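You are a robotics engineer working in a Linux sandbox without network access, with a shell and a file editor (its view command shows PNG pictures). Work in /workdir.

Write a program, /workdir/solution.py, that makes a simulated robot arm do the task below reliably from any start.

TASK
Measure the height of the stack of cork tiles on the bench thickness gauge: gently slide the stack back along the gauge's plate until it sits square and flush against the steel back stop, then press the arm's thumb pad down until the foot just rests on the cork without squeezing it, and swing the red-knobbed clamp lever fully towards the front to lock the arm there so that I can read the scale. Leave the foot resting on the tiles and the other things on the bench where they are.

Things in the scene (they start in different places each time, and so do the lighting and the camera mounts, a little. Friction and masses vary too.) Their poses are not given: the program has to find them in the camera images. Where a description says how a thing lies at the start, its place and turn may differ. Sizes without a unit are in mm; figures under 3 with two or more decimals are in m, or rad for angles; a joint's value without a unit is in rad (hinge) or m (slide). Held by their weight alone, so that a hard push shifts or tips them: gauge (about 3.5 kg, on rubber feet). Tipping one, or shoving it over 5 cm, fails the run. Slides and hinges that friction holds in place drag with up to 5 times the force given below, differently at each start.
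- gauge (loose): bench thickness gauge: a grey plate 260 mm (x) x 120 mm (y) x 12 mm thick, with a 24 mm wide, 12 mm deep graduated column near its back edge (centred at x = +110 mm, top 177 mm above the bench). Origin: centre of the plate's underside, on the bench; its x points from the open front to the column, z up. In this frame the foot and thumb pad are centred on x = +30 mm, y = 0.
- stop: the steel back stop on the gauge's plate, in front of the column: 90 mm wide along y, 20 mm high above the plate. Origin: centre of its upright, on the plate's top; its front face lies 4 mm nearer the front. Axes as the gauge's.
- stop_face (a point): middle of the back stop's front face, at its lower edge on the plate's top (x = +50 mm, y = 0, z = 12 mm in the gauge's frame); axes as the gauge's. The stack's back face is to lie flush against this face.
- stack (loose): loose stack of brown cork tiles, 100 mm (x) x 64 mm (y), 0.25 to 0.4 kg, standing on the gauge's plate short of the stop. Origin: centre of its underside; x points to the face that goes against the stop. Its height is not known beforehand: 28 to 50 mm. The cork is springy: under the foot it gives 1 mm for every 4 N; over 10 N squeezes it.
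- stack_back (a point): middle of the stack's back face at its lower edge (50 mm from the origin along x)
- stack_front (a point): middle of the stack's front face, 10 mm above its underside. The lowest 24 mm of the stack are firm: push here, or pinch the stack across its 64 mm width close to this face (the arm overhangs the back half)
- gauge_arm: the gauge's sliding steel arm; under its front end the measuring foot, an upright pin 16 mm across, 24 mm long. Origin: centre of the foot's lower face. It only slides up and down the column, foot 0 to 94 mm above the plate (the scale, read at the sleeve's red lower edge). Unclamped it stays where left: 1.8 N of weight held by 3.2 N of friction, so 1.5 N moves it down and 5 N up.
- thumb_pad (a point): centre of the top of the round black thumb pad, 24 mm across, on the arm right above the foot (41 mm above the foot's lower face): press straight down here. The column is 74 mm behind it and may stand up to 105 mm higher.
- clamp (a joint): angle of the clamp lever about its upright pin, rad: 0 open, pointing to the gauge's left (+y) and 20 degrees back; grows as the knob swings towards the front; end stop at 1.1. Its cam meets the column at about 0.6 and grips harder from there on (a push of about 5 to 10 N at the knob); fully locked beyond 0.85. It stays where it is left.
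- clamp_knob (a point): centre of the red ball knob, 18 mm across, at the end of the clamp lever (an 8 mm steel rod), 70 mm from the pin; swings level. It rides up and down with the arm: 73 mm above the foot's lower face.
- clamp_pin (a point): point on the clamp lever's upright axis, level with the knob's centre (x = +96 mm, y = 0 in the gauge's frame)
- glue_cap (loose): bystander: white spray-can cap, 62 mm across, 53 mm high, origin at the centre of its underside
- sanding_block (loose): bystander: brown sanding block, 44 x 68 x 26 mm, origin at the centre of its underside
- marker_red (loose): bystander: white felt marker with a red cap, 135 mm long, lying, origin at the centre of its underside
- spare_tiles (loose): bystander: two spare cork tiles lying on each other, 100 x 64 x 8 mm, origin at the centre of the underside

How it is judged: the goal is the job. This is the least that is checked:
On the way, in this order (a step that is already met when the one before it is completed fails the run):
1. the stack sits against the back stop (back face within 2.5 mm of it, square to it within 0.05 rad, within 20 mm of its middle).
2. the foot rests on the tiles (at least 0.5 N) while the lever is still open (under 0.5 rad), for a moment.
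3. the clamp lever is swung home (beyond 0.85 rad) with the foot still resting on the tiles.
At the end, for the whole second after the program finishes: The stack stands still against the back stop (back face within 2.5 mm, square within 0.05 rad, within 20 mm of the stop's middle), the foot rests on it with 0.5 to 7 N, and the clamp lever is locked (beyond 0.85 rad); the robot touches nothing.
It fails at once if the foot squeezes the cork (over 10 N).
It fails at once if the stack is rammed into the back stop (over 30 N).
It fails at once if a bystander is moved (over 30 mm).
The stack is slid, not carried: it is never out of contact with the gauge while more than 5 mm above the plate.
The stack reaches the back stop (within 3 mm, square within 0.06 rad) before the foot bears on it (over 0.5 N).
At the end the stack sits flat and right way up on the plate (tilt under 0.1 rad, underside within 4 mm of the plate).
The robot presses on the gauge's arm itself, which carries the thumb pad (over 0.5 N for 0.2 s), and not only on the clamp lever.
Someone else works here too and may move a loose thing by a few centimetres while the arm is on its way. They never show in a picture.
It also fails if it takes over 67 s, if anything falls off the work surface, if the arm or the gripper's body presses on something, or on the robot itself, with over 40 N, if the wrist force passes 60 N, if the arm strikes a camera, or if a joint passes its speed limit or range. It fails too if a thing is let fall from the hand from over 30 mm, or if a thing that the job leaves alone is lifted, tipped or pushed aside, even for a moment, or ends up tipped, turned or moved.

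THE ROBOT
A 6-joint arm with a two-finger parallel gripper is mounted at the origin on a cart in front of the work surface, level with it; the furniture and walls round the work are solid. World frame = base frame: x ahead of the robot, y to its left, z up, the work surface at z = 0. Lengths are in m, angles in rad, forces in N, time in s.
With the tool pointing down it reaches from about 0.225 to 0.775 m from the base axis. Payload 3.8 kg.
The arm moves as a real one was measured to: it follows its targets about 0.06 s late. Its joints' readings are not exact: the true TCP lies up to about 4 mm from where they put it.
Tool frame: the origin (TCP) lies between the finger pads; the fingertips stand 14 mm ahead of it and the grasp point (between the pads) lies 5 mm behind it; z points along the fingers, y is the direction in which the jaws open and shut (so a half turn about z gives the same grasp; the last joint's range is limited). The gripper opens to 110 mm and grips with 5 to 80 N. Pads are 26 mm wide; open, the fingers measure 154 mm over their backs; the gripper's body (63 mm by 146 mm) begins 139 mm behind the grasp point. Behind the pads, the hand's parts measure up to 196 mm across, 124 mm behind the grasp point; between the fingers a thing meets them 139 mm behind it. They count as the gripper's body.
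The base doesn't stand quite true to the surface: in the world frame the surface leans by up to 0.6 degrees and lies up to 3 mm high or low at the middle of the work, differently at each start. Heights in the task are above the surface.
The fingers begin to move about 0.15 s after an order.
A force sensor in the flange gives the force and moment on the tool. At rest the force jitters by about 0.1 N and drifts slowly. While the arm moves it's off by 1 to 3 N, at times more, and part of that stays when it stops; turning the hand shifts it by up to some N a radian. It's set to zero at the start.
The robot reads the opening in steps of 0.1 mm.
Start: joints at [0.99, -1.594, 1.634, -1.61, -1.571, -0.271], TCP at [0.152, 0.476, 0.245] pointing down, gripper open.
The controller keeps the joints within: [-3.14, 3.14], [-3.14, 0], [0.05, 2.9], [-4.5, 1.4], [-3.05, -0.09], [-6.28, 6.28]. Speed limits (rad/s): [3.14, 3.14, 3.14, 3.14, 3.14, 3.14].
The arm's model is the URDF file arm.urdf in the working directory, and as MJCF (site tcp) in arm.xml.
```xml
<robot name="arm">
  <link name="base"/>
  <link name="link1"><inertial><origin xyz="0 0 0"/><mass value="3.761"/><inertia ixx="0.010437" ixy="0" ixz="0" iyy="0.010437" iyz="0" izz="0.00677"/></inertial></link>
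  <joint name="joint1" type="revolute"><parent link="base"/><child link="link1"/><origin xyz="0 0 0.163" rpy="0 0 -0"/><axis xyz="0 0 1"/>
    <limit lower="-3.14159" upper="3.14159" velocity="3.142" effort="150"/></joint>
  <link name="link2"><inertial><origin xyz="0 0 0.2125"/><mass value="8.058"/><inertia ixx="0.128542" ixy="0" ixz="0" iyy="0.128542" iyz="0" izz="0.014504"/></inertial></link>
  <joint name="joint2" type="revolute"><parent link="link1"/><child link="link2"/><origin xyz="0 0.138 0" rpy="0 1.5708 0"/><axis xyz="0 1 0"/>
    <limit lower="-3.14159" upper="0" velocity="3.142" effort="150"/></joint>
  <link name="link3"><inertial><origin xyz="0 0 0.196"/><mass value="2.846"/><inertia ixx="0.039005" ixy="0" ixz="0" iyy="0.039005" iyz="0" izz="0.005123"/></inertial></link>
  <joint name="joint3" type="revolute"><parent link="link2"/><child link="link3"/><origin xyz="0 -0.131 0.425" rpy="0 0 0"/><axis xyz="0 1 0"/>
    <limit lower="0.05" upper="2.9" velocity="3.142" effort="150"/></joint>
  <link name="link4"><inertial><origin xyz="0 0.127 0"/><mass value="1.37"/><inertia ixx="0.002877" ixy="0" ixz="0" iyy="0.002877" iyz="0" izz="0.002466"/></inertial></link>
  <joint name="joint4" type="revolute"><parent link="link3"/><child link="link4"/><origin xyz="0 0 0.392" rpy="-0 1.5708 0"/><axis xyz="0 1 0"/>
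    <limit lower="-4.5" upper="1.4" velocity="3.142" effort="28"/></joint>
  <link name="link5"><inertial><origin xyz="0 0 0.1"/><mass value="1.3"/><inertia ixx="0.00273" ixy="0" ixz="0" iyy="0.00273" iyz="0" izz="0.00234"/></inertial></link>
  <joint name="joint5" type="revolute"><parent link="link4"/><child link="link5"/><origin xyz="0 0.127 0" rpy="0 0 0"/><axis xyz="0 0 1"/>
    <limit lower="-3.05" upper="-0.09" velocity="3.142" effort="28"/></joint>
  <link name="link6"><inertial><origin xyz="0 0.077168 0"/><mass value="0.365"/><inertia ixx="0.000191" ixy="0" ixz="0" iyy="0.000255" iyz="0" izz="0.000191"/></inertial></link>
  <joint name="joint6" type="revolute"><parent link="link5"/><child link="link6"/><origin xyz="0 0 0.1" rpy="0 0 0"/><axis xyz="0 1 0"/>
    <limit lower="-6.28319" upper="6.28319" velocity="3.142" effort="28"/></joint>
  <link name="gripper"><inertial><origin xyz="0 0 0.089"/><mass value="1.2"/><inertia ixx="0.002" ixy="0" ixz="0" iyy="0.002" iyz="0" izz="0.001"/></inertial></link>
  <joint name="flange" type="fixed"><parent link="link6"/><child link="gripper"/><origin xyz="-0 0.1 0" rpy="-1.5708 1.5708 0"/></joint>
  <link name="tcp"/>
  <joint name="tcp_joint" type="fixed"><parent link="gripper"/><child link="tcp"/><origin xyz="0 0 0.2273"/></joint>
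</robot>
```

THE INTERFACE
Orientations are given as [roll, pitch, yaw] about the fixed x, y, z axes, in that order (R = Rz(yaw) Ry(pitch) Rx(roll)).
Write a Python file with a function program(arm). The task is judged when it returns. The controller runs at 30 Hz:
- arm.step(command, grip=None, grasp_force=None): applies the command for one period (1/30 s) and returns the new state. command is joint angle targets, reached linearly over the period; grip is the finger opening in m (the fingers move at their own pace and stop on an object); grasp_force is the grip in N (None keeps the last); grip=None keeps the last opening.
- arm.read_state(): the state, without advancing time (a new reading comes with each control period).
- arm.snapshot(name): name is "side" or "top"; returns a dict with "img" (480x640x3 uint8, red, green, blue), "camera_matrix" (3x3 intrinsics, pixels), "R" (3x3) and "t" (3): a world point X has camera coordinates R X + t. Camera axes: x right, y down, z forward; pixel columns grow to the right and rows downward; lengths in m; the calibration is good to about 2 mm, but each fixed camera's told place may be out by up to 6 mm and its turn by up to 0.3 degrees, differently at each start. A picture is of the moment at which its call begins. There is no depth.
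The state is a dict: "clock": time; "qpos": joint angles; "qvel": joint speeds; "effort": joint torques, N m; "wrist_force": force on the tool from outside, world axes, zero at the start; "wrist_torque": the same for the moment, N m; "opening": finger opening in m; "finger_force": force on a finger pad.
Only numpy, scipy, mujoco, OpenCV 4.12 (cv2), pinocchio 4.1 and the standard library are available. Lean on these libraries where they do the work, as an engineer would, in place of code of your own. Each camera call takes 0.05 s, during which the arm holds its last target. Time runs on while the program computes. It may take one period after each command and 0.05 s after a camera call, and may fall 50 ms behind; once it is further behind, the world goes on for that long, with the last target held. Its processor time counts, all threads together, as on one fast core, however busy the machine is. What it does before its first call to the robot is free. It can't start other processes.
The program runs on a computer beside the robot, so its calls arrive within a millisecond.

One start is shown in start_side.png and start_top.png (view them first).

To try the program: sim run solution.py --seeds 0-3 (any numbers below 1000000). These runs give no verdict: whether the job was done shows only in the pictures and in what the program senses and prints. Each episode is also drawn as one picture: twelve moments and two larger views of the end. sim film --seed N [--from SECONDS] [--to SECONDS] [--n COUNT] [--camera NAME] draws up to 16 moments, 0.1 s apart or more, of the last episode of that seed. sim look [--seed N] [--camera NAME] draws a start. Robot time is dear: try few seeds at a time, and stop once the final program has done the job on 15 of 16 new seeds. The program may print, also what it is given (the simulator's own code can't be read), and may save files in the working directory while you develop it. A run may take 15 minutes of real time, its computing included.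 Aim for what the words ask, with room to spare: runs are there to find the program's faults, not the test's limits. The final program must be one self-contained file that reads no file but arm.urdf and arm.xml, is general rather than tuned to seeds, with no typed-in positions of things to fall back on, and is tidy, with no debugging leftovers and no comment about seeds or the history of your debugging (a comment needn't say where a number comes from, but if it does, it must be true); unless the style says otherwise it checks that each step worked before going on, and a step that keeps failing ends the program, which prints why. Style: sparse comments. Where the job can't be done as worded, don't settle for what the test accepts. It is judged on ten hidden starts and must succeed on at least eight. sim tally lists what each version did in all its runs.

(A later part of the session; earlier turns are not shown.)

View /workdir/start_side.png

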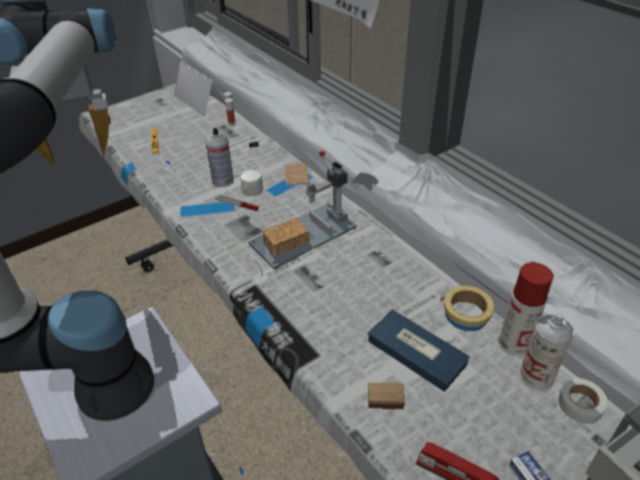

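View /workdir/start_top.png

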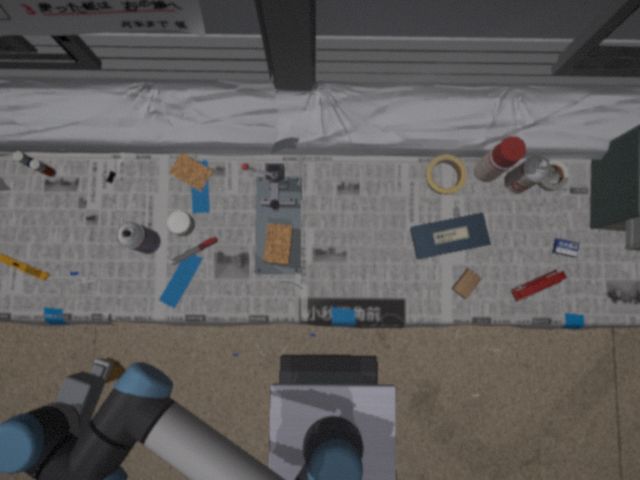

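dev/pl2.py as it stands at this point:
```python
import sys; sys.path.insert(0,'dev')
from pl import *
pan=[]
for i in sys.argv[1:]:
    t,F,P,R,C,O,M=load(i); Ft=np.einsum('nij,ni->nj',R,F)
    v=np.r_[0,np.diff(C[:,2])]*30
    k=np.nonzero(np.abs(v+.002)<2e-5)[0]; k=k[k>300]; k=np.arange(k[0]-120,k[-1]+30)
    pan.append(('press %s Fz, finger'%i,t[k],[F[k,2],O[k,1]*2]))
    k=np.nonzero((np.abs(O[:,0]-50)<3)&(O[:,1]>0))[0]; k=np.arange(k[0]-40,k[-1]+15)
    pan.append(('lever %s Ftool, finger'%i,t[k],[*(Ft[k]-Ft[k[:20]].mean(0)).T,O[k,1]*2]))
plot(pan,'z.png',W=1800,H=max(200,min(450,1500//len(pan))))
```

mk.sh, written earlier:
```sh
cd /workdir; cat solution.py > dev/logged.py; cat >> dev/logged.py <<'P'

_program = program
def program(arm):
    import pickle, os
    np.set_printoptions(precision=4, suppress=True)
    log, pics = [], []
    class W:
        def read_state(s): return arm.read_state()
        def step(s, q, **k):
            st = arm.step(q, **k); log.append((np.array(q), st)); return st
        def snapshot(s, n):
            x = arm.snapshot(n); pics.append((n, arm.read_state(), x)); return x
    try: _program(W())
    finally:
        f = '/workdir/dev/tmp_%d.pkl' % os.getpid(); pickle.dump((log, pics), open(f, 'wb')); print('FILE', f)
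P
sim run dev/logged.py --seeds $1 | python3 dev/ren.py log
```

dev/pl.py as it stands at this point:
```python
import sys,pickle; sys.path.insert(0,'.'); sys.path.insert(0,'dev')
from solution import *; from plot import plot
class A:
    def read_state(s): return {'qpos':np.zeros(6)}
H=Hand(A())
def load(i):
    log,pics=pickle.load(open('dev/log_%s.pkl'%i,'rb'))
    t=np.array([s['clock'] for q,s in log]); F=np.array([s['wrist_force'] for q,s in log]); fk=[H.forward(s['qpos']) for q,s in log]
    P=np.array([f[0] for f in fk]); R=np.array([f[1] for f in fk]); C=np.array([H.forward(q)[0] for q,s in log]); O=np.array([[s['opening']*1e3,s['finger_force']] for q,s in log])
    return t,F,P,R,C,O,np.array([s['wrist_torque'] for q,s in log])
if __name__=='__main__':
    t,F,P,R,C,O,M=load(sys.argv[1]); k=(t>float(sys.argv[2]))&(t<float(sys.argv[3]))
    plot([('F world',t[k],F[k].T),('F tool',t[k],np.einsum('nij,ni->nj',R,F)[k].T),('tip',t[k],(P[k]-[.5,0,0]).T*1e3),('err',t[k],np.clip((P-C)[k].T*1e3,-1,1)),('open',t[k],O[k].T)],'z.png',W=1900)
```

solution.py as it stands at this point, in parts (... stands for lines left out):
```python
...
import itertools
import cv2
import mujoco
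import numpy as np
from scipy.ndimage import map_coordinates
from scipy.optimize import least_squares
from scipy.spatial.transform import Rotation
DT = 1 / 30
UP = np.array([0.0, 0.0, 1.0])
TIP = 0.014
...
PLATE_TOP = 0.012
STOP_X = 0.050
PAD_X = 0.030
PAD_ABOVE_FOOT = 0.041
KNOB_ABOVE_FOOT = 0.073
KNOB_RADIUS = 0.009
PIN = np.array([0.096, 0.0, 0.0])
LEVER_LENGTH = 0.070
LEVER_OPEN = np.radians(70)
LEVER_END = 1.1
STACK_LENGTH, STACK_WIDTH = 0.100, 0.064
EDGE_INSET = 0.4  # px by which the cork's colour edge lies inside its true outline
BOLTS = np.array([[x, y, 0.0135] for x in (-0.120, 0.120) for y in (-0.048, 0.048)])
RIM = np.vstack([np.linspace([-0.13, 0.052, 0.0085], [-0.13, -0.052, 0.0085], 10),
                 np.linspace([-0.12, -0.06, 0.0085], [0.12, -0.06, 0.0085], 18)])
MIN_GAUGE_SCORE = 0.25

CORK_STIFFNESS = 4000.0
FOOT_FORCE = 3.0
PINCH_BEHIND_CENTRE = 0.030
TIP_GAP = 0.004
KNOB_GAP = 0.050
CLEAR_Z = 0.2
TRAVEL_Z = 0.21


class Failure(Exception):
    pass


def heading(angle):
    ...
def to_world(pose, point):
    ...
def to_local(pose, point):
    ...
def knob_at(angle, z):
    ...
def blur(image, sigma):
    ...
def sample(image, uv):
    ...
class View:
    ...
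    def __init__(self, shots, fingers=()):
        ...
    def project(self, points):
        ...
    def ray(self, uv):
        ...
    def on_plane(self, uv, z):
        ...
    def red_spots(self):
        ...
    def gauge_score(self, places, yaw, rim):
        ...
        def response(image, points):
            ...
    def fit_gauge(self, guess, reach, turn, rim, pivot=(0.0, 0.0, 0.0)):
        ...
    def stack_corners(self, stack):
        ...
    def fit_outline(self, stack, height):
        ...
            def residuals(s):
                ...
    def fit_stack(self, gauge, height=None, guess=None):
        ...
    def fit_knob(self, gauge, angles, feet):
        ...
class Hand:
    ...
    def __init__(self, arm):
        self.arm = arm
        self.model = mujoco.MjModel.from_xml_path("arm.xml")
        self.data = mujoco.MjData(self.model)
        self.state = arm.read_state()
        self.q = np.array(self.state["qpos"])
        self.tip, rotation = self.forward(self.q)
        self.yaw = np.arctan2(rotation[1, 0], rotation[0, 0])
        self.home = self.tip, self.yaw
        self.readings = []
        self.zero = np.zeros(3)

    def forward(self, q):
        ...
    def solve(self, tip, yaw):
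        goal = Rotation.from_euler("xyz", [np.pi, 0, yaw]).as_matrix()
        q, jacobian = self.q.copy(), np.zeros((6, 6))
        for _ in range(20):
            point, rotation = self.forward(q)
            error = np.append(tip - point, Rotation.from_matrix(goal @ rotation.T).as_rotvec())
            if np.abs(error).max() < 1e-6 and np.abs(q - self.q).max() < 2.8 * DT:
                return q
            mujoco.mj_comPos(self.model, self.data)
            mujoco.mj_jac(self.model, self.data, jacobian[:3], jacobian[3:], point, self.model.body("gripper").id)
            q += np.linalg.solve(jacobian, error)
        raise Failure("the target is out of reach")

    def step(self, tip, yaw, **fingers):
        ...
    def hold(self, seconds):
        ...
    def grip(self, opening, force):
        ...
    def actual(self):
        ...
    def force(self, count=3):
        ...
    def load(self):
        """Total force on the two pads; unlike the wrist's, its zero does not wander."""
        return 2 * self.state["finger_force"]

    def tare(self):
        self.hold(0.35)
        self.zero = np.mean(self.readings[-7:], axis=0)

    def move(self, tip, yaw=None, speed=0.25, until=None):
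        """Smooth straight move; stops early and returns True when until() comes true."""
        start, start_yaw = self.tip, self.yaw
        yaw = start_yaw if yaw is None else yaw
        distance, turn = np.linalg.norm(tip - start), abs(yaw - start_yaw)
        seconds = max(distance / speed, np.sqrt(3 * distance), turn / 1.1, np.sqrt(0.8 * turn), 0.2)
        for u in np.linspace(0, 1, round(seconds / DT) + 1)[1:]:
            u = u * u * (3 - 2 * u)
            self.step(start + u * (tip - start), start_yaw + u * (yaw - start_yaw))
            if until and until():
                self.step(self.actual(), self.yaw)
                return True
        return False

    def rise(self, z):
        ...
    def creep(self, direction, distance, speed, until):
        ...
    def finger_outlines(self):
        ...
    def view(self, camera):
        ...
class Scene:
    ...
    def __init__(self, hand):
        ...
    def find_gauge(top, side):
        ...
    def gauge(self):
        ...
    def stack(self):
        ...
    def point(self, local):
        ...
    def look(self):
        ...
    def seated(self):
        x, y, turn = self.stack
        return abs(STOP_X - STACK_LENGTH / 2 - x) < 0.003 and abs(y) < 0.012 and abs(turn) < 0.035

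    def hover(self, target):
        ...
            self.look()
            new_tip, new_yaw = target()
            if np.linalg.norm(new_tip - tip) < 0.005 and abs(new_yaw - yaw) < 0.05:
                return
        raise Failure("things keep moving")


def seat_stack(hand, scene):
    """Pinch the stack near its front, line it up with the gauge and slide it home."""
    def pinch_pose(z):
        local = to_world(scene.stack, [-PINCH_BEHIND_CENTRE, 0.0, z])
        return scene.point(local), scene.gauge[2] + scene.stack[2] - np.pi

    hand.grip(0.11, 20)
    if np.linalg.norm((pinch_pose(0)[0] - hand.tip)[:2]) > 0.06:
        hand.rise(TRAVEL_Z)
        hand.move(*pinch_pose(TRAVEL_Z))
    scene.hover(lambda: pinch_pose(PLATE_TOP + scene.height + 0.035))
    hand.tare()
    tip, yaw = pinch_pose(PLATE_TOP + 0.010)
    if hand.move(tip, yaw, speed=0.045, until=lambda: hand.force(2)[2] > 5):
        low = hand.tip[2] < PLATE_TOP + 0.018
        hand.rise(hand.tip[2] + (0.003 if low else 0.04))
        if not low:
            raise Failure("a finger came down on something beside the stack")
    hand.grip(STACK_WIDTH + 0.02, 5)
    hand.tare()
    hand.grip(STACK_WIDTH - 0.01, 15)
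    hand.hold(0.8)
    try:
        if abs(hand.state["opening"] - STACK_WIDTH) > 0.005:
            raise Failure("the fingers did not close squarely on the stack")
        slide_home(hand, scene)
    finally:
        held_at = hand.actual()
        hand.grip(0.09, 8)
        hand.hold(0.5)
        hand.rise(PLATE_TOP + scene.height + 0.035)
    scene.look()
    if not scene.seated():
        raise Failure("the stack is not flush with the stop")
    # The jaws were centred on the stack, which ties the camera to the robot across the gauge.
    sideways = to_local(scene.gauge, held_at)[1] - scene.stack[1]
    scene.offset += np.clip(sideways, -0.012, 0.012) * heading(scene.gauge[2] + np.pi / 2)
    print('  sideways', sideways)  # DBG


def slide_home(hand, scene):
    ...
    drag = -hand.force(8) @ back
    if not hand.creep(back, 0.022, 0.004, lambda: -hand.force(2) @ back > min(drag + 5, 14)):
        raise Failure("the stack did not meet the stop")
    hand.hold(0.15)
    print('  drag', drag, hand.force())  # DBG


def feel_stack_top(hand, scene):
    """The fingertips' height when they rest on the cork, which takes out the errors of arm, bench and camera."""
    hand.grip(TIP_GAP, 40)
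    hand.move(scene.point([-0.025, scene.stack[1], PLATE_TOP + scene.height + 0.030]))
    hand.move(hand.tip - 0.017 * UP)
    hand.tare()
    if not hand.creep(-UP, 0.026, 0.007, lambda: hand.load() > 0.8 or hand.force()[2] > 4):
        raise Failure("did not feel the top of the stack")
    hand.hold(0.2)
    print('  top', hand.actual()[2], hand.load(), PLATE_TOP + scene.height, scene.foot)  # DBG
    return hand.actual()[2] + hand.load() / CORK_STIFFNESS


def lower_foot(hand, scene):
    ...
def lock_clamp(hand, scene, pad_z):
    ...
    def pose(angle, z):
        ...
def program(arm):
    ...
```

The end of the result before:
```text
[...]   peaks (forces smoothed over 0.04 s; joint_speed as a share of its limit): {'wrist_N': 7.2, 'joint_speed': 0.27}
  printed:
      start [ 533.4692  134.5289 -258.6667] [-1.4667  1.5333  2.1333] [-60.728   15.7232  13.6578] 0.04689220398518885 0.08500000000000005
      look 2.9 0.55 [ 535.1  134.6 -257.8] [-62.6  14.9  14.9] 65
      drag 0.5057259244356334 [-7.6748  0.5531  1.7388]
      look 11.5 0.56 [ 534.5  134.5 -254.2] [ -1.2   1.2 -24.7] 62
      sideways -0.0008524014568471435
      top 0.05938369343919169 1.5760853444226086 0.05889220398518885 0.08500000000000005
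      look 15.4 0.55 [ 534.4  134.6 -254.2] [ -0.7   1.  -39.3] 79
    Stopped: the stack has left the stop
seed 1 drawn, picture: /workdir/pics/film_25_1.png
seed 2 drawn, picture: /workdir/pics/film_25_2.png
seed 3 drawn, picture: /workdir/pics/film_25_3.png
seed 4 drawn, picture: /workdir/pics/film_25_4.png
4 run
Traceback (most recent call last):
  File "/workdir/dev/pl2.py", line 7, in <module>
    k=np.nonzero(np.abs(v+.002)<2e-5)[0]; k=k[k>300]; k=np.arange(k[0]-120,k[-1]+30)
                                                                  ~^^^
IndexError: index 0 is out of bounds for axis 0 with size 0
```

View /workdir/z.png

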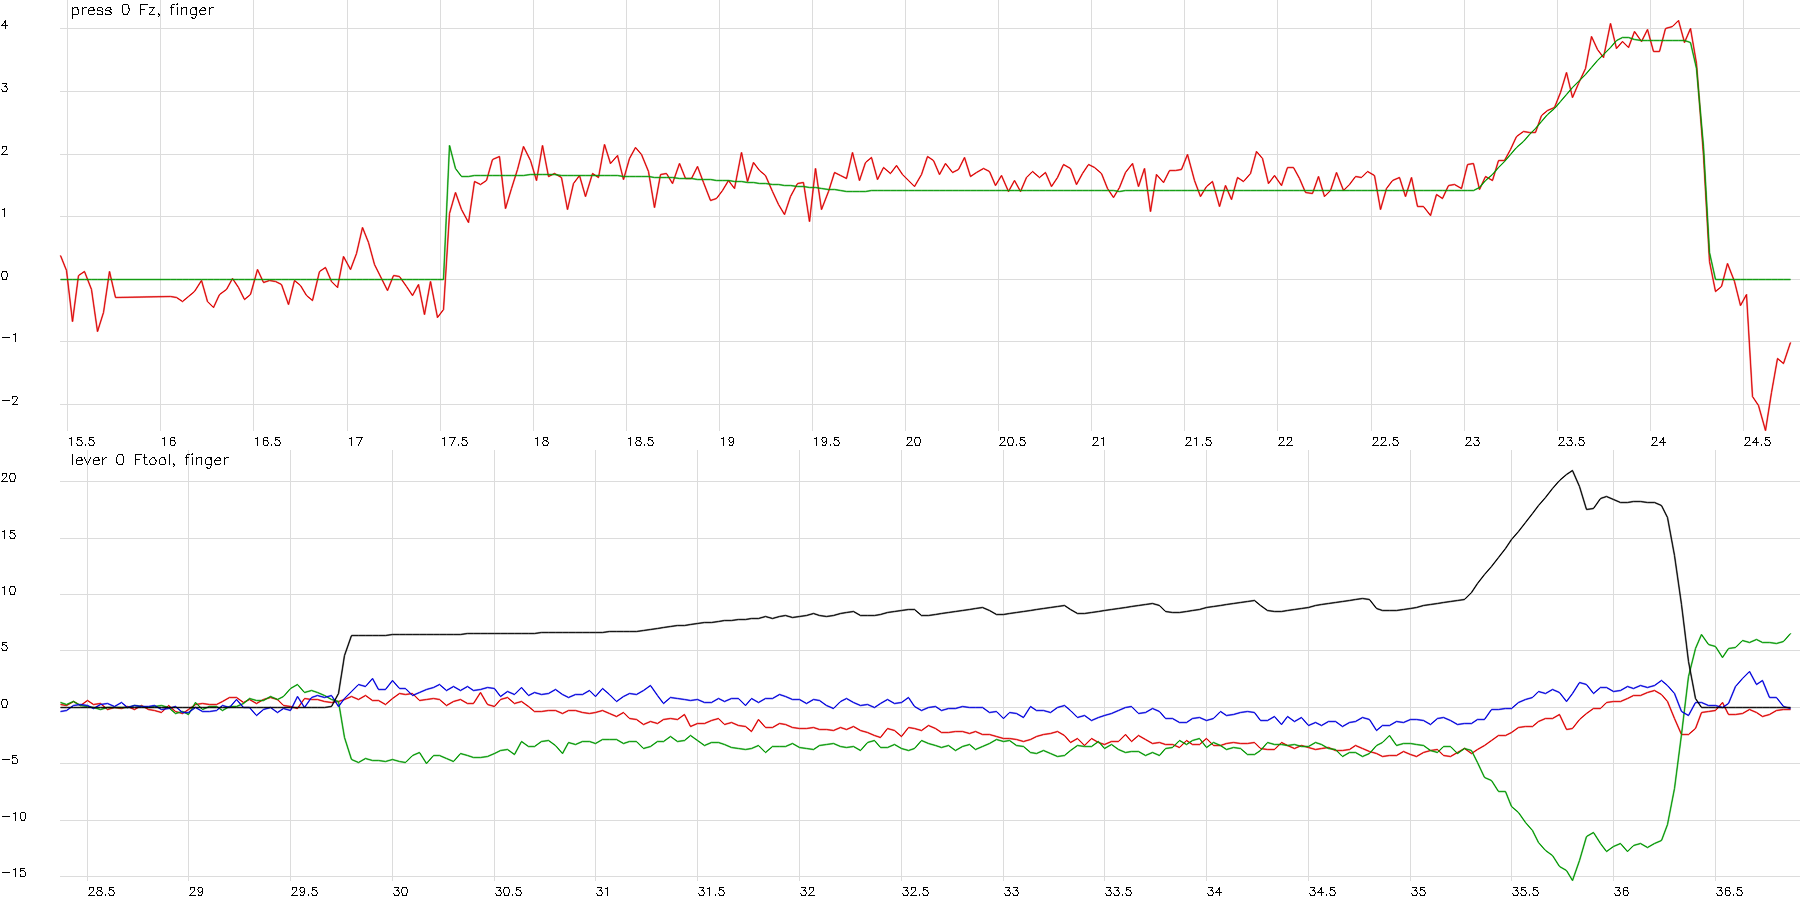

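```bash
cd /workdir; python3 - <<'E'
s=open('solution.py').read()
a=s.index('def seat_stack'); b=s.index('def feel_stack_top')
s=s[:a]+'''def centre_stack(hand, scene):
    """Pinch the stack near its front and slide it onto the gauge's centre line, a little short of the stop."""
    def pinch_pose(z):
        return scene.point(to_world(scene.stack, [PINCH_X, 0.0, z])), scene.gauge[2] + scene.stack[2] - np.pi

    hand.grip(0.11, 20)
    if np.linalg.norm((pinch_pose(0)[0] - hand.tip)[:2]) > 0.06:
        hand.rise(CLEAR_Z)
        hand.move(*pinch_pose(CLEAR_Z))
    scene.hover(lambda: pinch_pose(PLATE_TOP + scene.height + 0.035))
    hand.tare()
    if hand.move(*pinch_pose(PLATE_TOP + 0.010), speed=0.045, until=lambda: hand.force(2)[2] > 5):
        if hand.tip[2] > PLATE_TOP + 0.018:
            raise Failure("a finger came down on something beside the stack")
        hand.rise(hand.tip[2] + 0.004)
    hand.grip(STACK_WIDTH + 0.02, 5)
    hand.tare()
    hand.grip(STACK_WIDTH - 0.01, 15)
    hand.hold(0.6)
    try:
        if abs(hand.state["opening"] - STACK_WIDTH) > 0.006:
            raise Failure("the fingers did not close squarely on the stack")
        goal = scene.point([SEATED_X - RUN_UP + PINCH_X, 0.0, hand.tip[2]])
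        if hand.move(goal, scene.gauge[2] - np.pi, 0.025, until=lambda: np.linalg.norm(hand.force(2)[:2]) > 14):
            raise Failure("the stack caught on something")
        hand.hold(0.1)
    finally:
        hand.grip(0.085, 15)
        hand.hold(0.4)


def push_stack_home(hand, scene):
    """Two spread fingertips on the front face square the stack as it slides."""
    back = heading(scene.gauge[2])
    hand.move(hand.tip - 0.045 * back, lean=PUSH_LEAN, speed=0.07)
    hand.grip(PUSH_GAP, 40)
    hand.hold(0.2)
    hand.tare()
    try:
        if abs(hand.state["opening"] - PUSH_GAP) > 0.003:
            raise Failure("the fingers are not clear of the stack's front")
        near = scene.point([SEATED_X - TIP_TO_CENTRE - 0.009, 0.0, hand.tip[2]])
        if not hand.move(near, speed=0.016, until=lambda: -hand.force(2) @ back > 7):
            if not hand.creep(back, 0.024, 0.005, lambda: -hand.force(2) @ back > 7):
                raise Failure("the stack did not meet the stop")
        hand.hold(0.3)
        pushed_at = hand.actual()
        print('  push', hand.force(), hand.load())  # DBG
    finally:
        hand.move(hand.tip - 0.012 * back, speed=0.04)
        hand.move(np.append(hand.tip[:2], PLATE_TOP + scene.height + 0.04), lean=0.0)
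    scene.look()
    if not scene.seated():
        raise Failure("the stack is not flush with the stop")
    # The fingertips were on the middle of the front face, which ties the cameras to the robot.
    error = pushed_at - scene.point([SEATED_X - TIP_TO_CENTRE, scene.stack[1], 0.0])
    scene.offset[:2] += np.clip(error[:2], -0.01, 0.01)
    print('  error', error)  # DBG


def seat_stack(hand, scene):
    centre_stack(hand, scene)
    push_stack_home(hand, scene)


'''+s[b:]
s=s.replace("PINCH_BEHIND_CENTRE = 0.030","""SEATED_X = STOP_X - STACK_LENGTH / 2
TIP_TO_CENTRE = STACK_LENGTH / 2 + 0.013
PINCH_X = -0.030
RUN_UP = 0.030
PUSH_GAP = 0.044
PUSH_LEAN = 0.1""").replace("TRAVEL_Z = 0.21\n","").replace("STOP_X - STACK_LENGTH / 2 - x)","SEATED_X - x)")
s=s.replace('Rotation.from_euler("xyz", [np.pi, 0, yaw])','Rotation.from_euler("xyz", [np.pi, self.lean, yaw])')
s=s.replace("        self.home =","        self.lean = 0.0\n        self.home =")
s=s.replace("speed=0.25, until=None):","speed=0.25, until=None, lean=None):")
s=s.replace("""        start, start_yaw = self.tip, self.yaw
        yaw = start_yaw if yaw is None else yaw
""","""        start, start_yaw, start_lean = self.tip, self.yaw, self.lean
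        yaw = start_yaw if yaw is None else yaw
        lean = start_lean if lean is None else lean
""").replace("""            self.step(start + u""","""            self.lean = start_lean + u * (lean - start_lean)
            self.step(start + u""")
s=s.replace("np.sqrt(3 * distance)","np.sqrt(4 * distance)")
open('solution.py','w').write(s)
from scipy.spatial.transform import Rotation as R; import numpy as np
print('finger direction, gauge +x back:',R.from_euler('xyz',[np.pi,.1,-np.pi]).as_matrix()[:,2])
E
bash dev/mk.sh 2-5; python3 dev/pl2.py 2 3 4 5
```

View /workdir/z.png

```text
finger direction, gauge +x back: [ 9.98334166e-02  1.34690747e-16 -9.95004165e-01]
seed 2: ran (42.93 s, 1.47 s of it while the program computed)
  peaks (forces smoothed over 0.04 s; joint_speed as a share of its limit): {'wrist_N': 9.59, 'joint_speed': 0.47}
  printed:
      start [ 597.0031  -28.9982 -236.4444] [ 0.3333 -3.4667 -4.8   ] [-48.2952  -7.6209 -11.8936] 0.034664741523022395 0.08700000000000005
      look 3.9 0.6 [ 597.2  -28.7 -237.3] [-48.4  -8.3 -15.7] 63
      push [-9.3466  0.8546  4.3133] 8.507382806833448
      look 13.6 0.62 [ 597.2  -28.7 -237.3] [  0.1   5.8 -13.6] 67
      error [-0.0058 -0.0046  0.0217]
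      top 0.04205055454716551 1.8972362112253904 0.0466647415230224 0.08700000000000005
      look 18.8 0.63 [ 597.1  -28.9 -237.3] [  0.5   6.  -12.8] 80
      press 1.4202076150104403 2.666558046194041 2.517707570372571 -0.0010701162270145004
      look 28.9 0.63 [ 597.   -29.  -237.3] [  0.8   6.  -14.6] 73
      lever 0.1 0.051428571428571435 1.1212828866875857 2.495331075042486 9.303836606559344 0.001
      look 41.1 0.64 [ 597.   -29.  -237.3] [  0.6   5.7 -15.6] 74
    [1.09   0.0367]
    [1.09   0.0347] [0.0012 0.0059 0.    ] -0.004020281172134432
seed 3: ran (42.31 s, 1.27 s of it while the program computed)
  peaks (forces smoothed over 0.04 s; joint_speed as a share of its limit): {'wrist_N': 13.23, 'joint_speed': 0.57}
  printed:
      start [523.0385 -38.9748  54.2222] [ 0.4667  0.9333 -2.6667] [ -52.4896   -0.1685 -101.6264] 0.04147874571668056 0.07400000000000004
      look 3.6 0.74 [523.7 -38.3  50.7] [-54.2  -2.2 -74.6] 61
      push [-8.7126 -0.8379  4.1163] 7.898315993716096
      look 14.2 0.75 [523.9 -38.5  51.6] [-1.2 -6.4  0.7] 63
      error [-0.0018  0.0065  0.0217]
      top 0.05046698402077015 1.6739147761836648 0.053478745716680556 0.07400000000000004
      look 19.1 0.75 [523.4 -38.3  52.4] [-0.9 -8.  -3.6] 88
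      press 1.4153123984578997 2.664358023321256 2.595440283368577 -0.000542373637532817
      look 27.8 0.66 [524.4 -39.   47.1] [ -1.8  -7.4 -15.2] 80
      lever 0.1 0.04476190476190478 1.1652828866875857 6.068197265267372 12.893367565702647 0.001
      look 40.5 0.76 [523.  -39.1  52.4] [ 0.9 -6.1 -5.8] 79
    [1.19  0.049]
    [1.12   0.0415] [-0.0004 -0.0077  0.    ] -0.01707387914106353
seed 4: ran (20.92 s, 0.82 s of it while the program computed)
  peaks (forces smoothed over 0.04 s; joint_speed as a share of its limit): {'wrist_N': 9.88, 'joint_speed': 0.29}
  printed:
      start [ 533.4692  134.5289 -258.6667] [-1.4667  1.5333  2.1333] [-60.728   15.7232  13.6578] 0.04689220398518885 0.08500000000000005
      look 2.9 0.55 [ 535.1  134.6 -257.8] [-62.5  14.8  14.8] 63
      push [-9.1467  1.6645  3.9615] 8.761193134623682
      look 14.9 0.52 [ 534.6  134.6 -255.1] [ -1.1   1.2 -17.5] 71
      error [ 0.0023 -0.0015  0.0216]
      top 0.059183514661844 2.057463233359158 0.05889220398518885 0.08500000000000005
      look 19.3 0.55 [ 534.4  134.6 -254.2] [ -0.6   1.1 -35.9] 76
    Stopped: the stack has left the stop
seed 5: ran (43.19 s, 1.19 s of it while the program computed)
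  peaks (forces smoothed over 0.04 s; joint_speed as a share of its limit): {'wrist_N': 9.52, 'joint_speed': 0.49}
  printed:
      start [ 540.0713   15.0107 -129.7778] [-0.0667 -1.2    -4.8   ] [ -54.0895    0.1481 -144.7561] 0.028336778669602835 0.09500000000000006
      look 3.4 0.65 [ 540.8   14.9 -132.4] [ -55.1   -0.5 -126.4] 61
      push [-8.7945  0.4277  4.4003] 7.723703586341344
      look 13.8 0.67 [ 541.7   14.9 -126.2] [ -2.2   2.6 -19. ] 65
      error [-0.002  -0.0021  0.0217]
      top 0.0371030272228821 1.9269271334633231 0.040336778669602835 0.09500000000000006
      look 18.8 0.63 [ 540.8   15.6 -129.8] [-0.9  1.1 -6.8] 79
      press 1.4216265035793185 2.665639173646923 2.5952367487059833 -0.001124666305404684
      look 29.8 0.66 [ 540.6   14.9 -130.7] [ -0.8   1.3 -16.8] 75
      lever 0.14 0.024761904761904735 1.1172828866875857 4.290944896638393 9.140223786234856 0.0002422661074118695
      look 41.4 0.65 [ 540.1   15.  -129.8] [  0.1   2.2 -21.2] 73
    [1.13   0.0338]
    [1.12   0.0283] [-0.0002 -0.0006  0.    ] -0.027590395089744563
seed 2 drawn, picture: /workdir/pics/film_29_2.png
seed 3 drawn, picture: /workdir/pics/film_29_3.png
seed 4 drawn, picture: /workdir/pics/film_29_4.png
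seed 5 drawn, picture: /workdir/pics/film_29_5.png
4 run
Traceback (most recent call last):
  File "/workdir/dev/pl2.py", line 7, in <module>
    k=np.nonzero(np.abs(v+.002)<2e-5)[0]; k=k[k>300]; k=np.arange(k[0]-120,k[-1]+30)
                                                                  ~^^^
IndexError: index 0 is out of bounds for axis 0 with size 0
```

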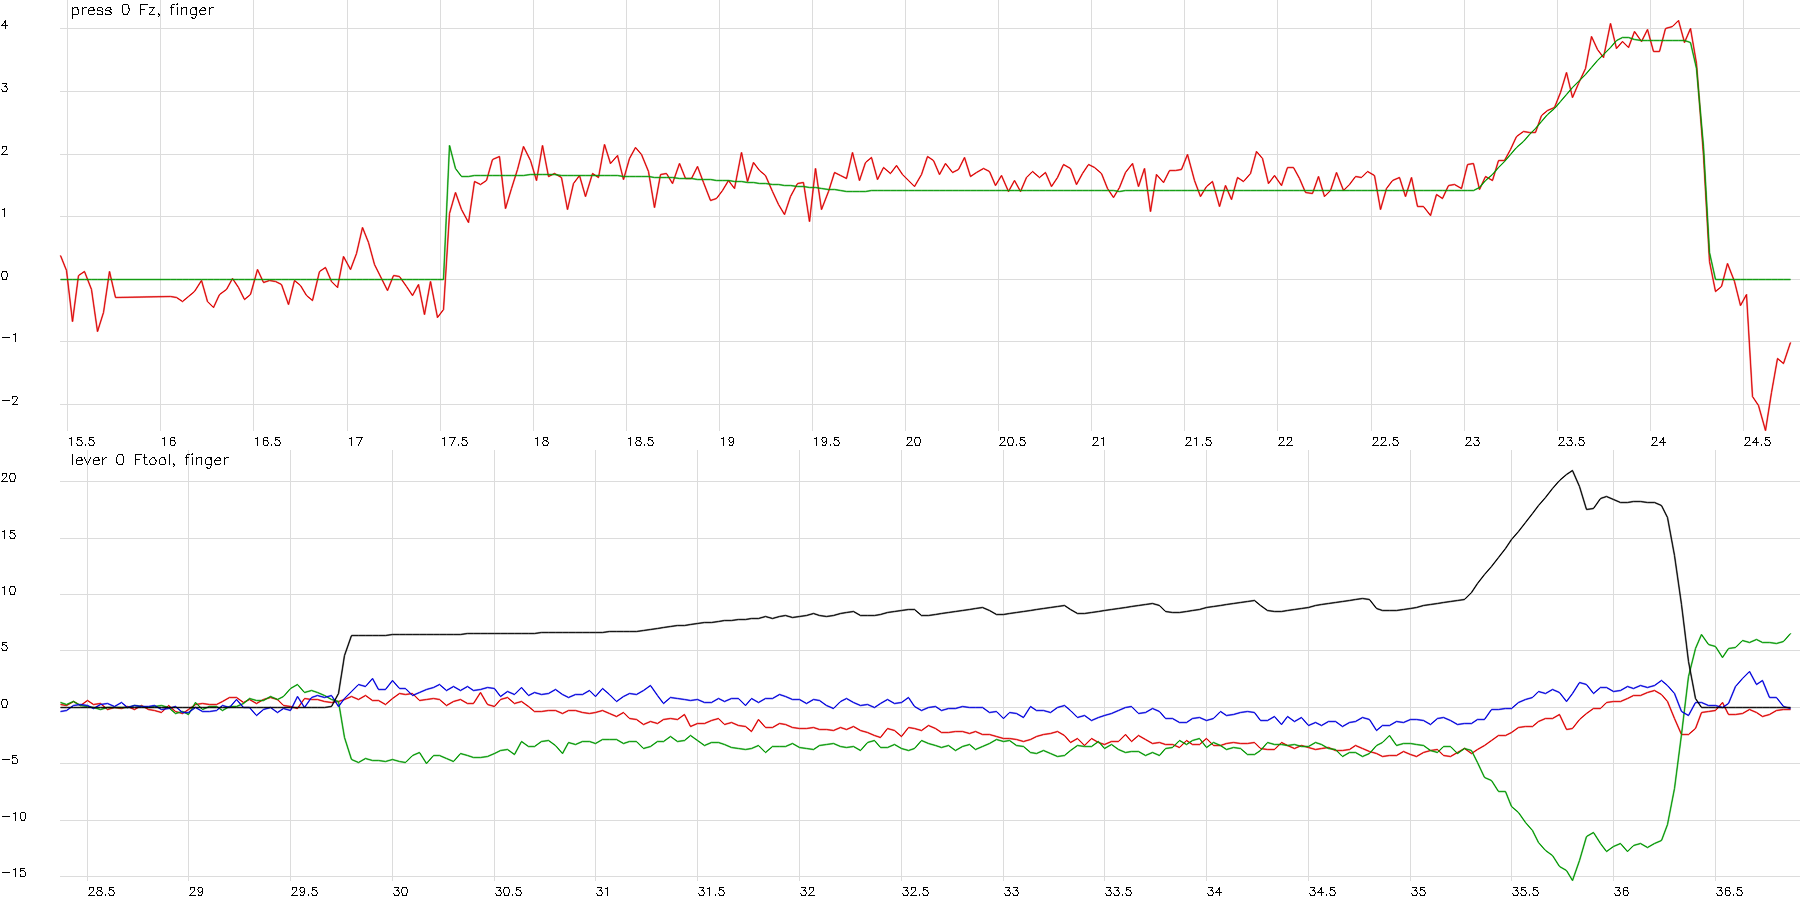

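```bash
cd /workdir; rm z.png; python3 dev/pl2.py 2 3 5; cat > dev/ov2.py <<'E'
import sys; sys.path.insert(0,'dev')
from pl import *
def views(i):
    log,pics=pickle.load(open('dev/log_%s.pkl'%i,'rb')); out=[]
    for k in range(0,len(pics),2):
        n,st,_=pics[k]; H.state=st; H.tip,R=H.forward(st['qpos']); H.yaw=np.arctan2(R[1,0],R[0,0])
        sh=[pics[k][2],pics[k+1][2]]; v=View(sh,H.finger_outlines()); v.img=sh[0]['img']; v.name=n; v.clock=st['clock']; out.append(v)
    return out
if __name__=='__main__':
  rows=[]
  for i in sys.argv[1:]:
    V=views(i); gt,g=Scene.find_gauge(V[0],V[1]); s=V[1].fit_stack(g); h=s[3]; row=[]
    for v in V[2:]:
        gg=(v.fit_gauge(g,.06,.288,True) if v.name=='side' else v.fit_gauge(g,.021,.024,False))[0]; s=v.fit_stack(gg,h,s)
        c=v.stack_corners(s); o=(c.mean(0)-38).astype(int)
        z=cv2.resize(cv2.convertScaleAbs(v.img[o[1]:o[1]+76,o[0]:o[0]+76,::-1],alpha=1.4),None,fx=5,fy=5,interpolation=cv2.INTER_CUBIC)
        cv2.polylines(z,[cv2.convexHull(np.int32((c-o+.5)*5))],True,(0,255,0))
        cs,_=cv2.findContours(cv2.resize(v.hidden[o[1]:o[1]+76,o[0]:o[0]+76],None,fx=5,fy=5,interpolation=0),0,1); cv2.drawContours(z,cs,-1,(255,0,0))
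        cv2.putText(z,'%s %.3f'%(i,s[2]-gg[2]),(5,20),0,.6,(0,0,255),2); row.append(z)
    row=row[:3]+row[-2:] if len(row)>4 else row+[row[0]*0]*(5-len(row)); rows.append(np.hstack(row))
  cv2.imwrite('z2.png',np.vstack(rows))
E
python3 dev/ov2.py 3 4 5
```

View /workdir/z.png

View /workdir/z2.png

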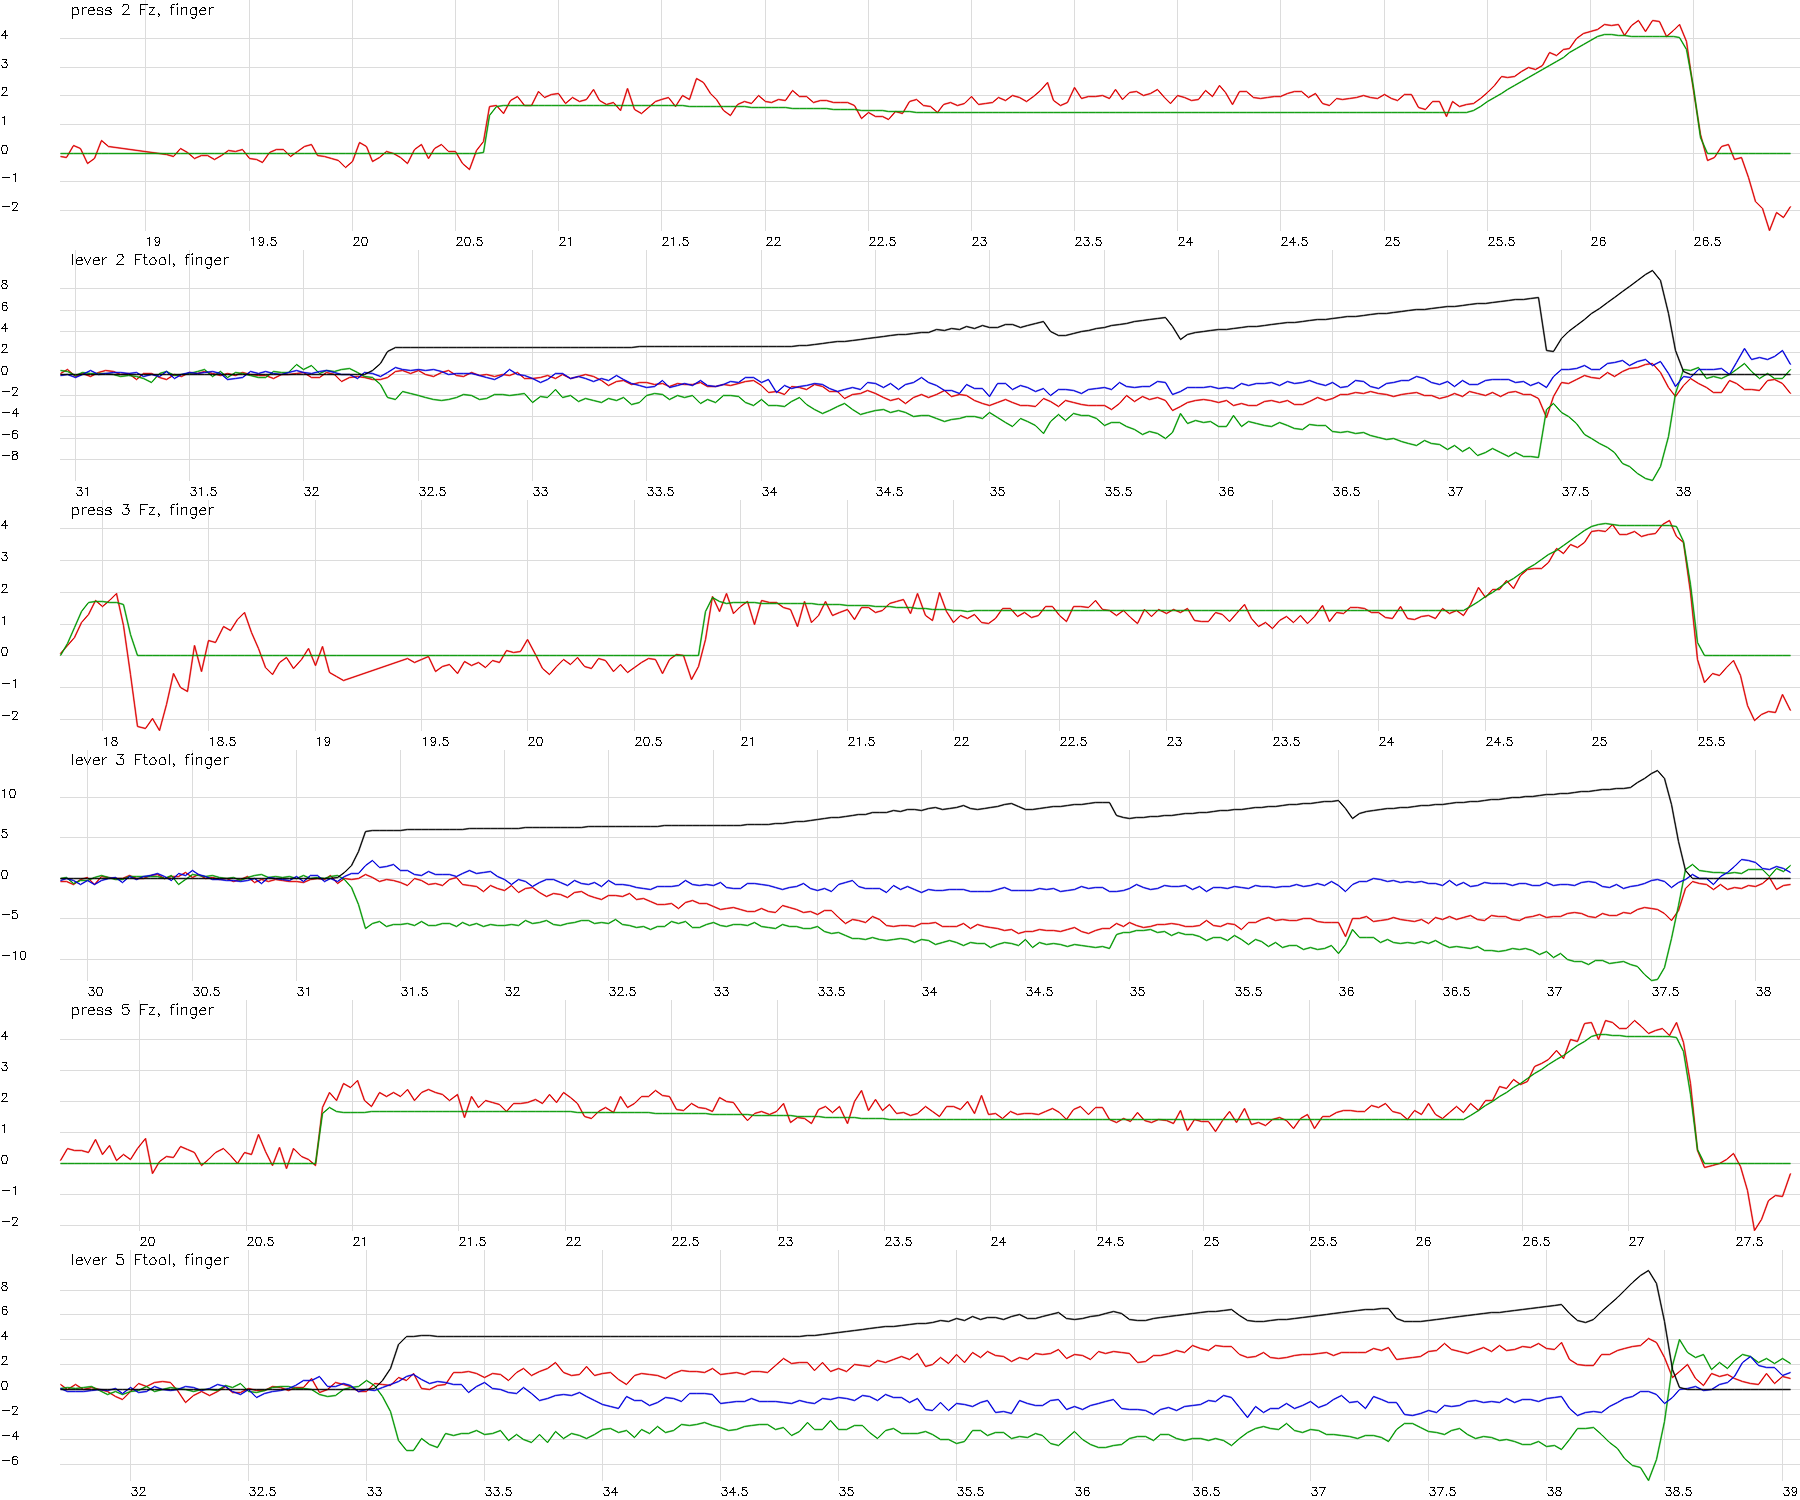

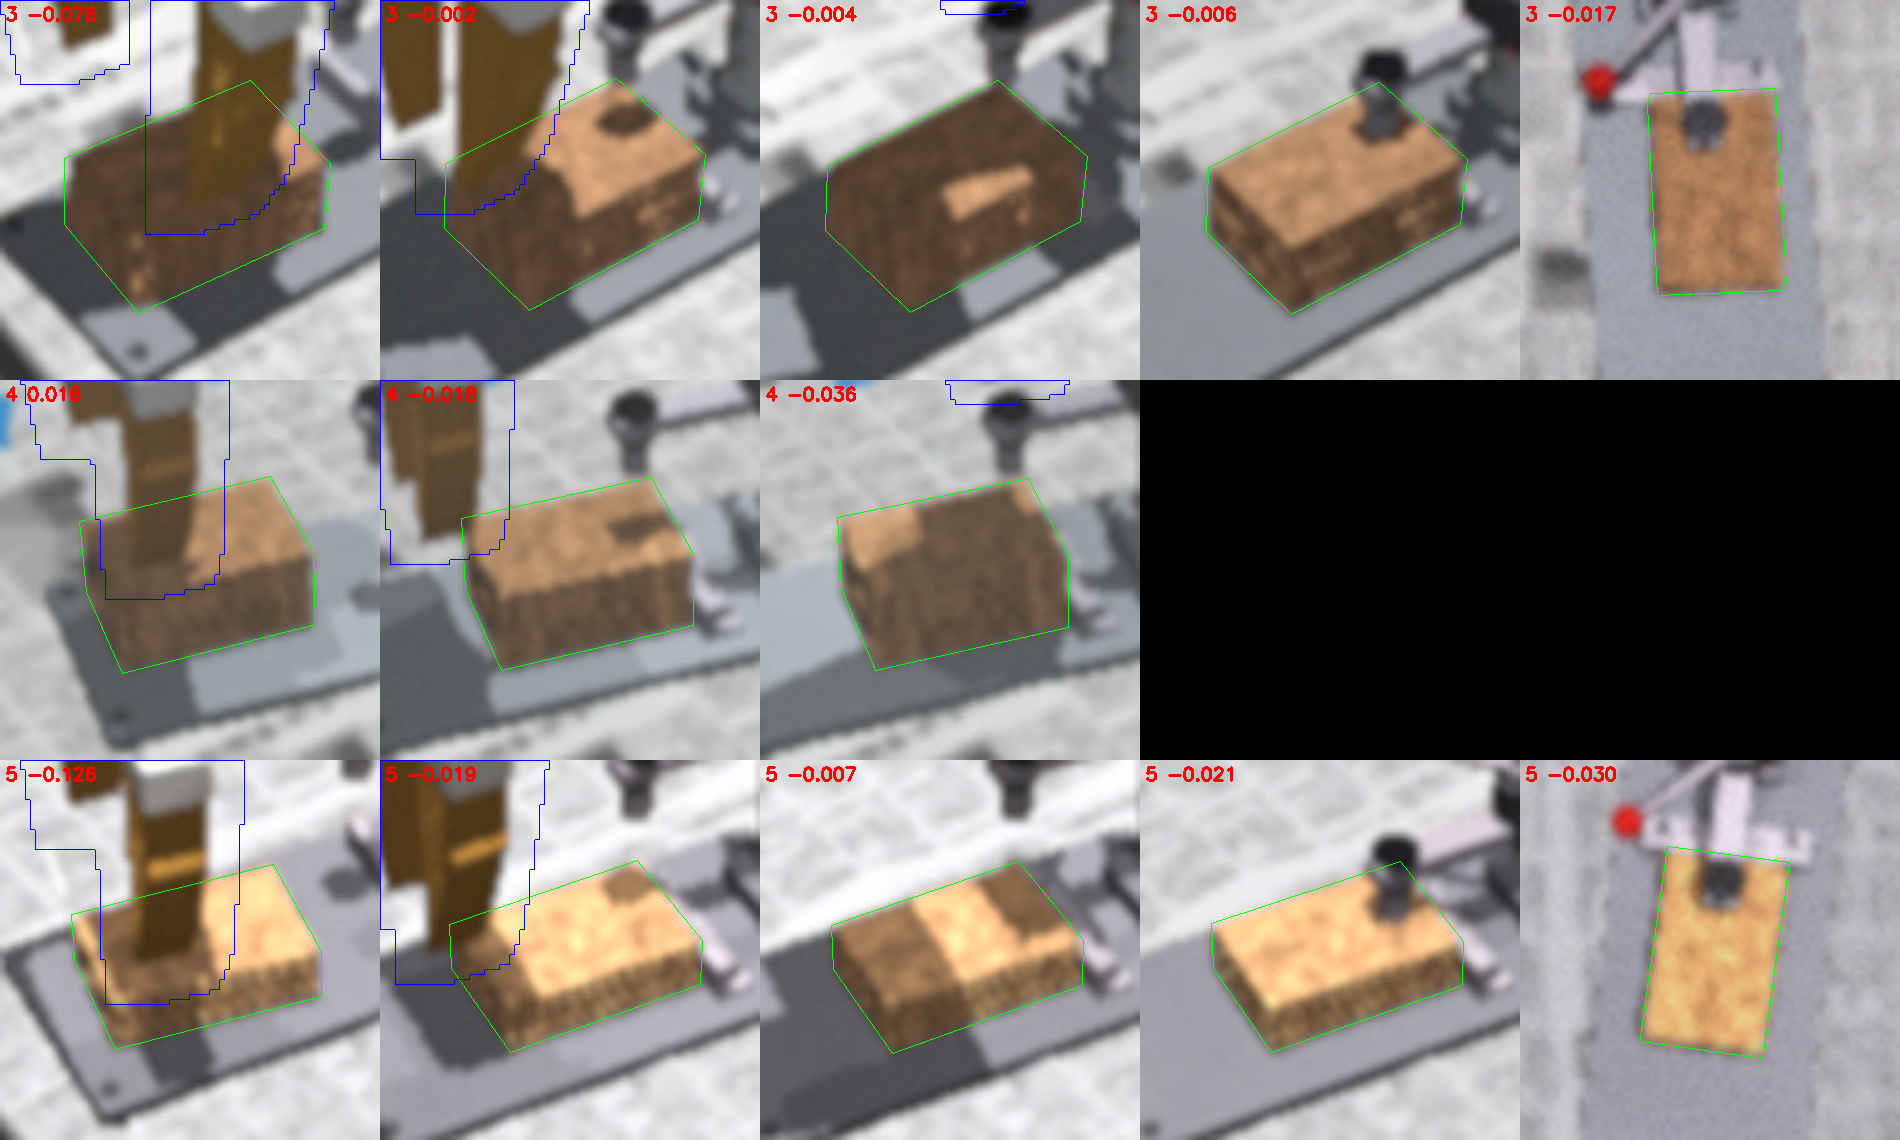

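```bash
cd /workdir; cat > dev/pl3.py <<'E'
import sys; sys.path.insert(0,'dev')
from pl import *
pan=[]
for i in sys.argv[1:]:
    t,F,P,R,C,O,M=load(i)
    k=np.nonzero((np.abs(O[:,0]-44)<1.5)&(R[:,2,2]>-.9955))[0]; k=np.arange(k[0],k[-1])
    yaw=np.arctan2(R[k[20],1,0],R[k[20],0,0])+np.pi; Rz=Rotation.from_euler('z',-yaw)
    f=Rz.apply(F[k]-F[k[4:12]].mean(0)); m=Rz.apply(M[k]-M[k[4:12]].mean(0))
    j=np.nonzero(O[k,1]>.9*O[k,1].max())[0]; print(i,f[j].mean(0).round(2),m[j].mean(0).round(3))
    yw=np.unwrap(np.arctan2(R[k,1,0],R[k,0,0]))
    pan.append(('push %s F xyz, load, Mz*30'%i,t[k],[*f.T,O[k,1]*2,m[:,2]*30]))
    print('  yaw defl',(yw[j].mean()-yw[10]).round(4),'pos defl',Rz.apply((P-C)[k[j]].mean(0)).round(5))
plot(pan,'z.png',W=1500,H=300)
E
python3 dev/pl3.py 2 3 4 5
```

View /workdir/z.png

```text
2 [-8.93 -1.18  4.1 ] [-0.292  2.607 -0.016]
  yaw defl 0.0001 pos defl [-7.9e-04 -4.0e-05 -3.5e-04]
3 [-8.37 -0.56  3.86] [-0.182  2.443 -0.021]
  yaw defl -0.0002 pos defl [-0.00069 -0.0001  -0.00027]
4 [-9.06 -0.7   3.89] [-0.406  2.7   -0.03 ]
  yaw defl 0.0004 pos defl [-9.0e-04 -3.0e-05 -3.9e-04]
5 [-8.56 -0.71  4.47] [-0.211  2.399 -0.062]
  yaw defl 0.0 pos defl [-6.8e-04 -2.0e-05 -3.0e-04]
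```

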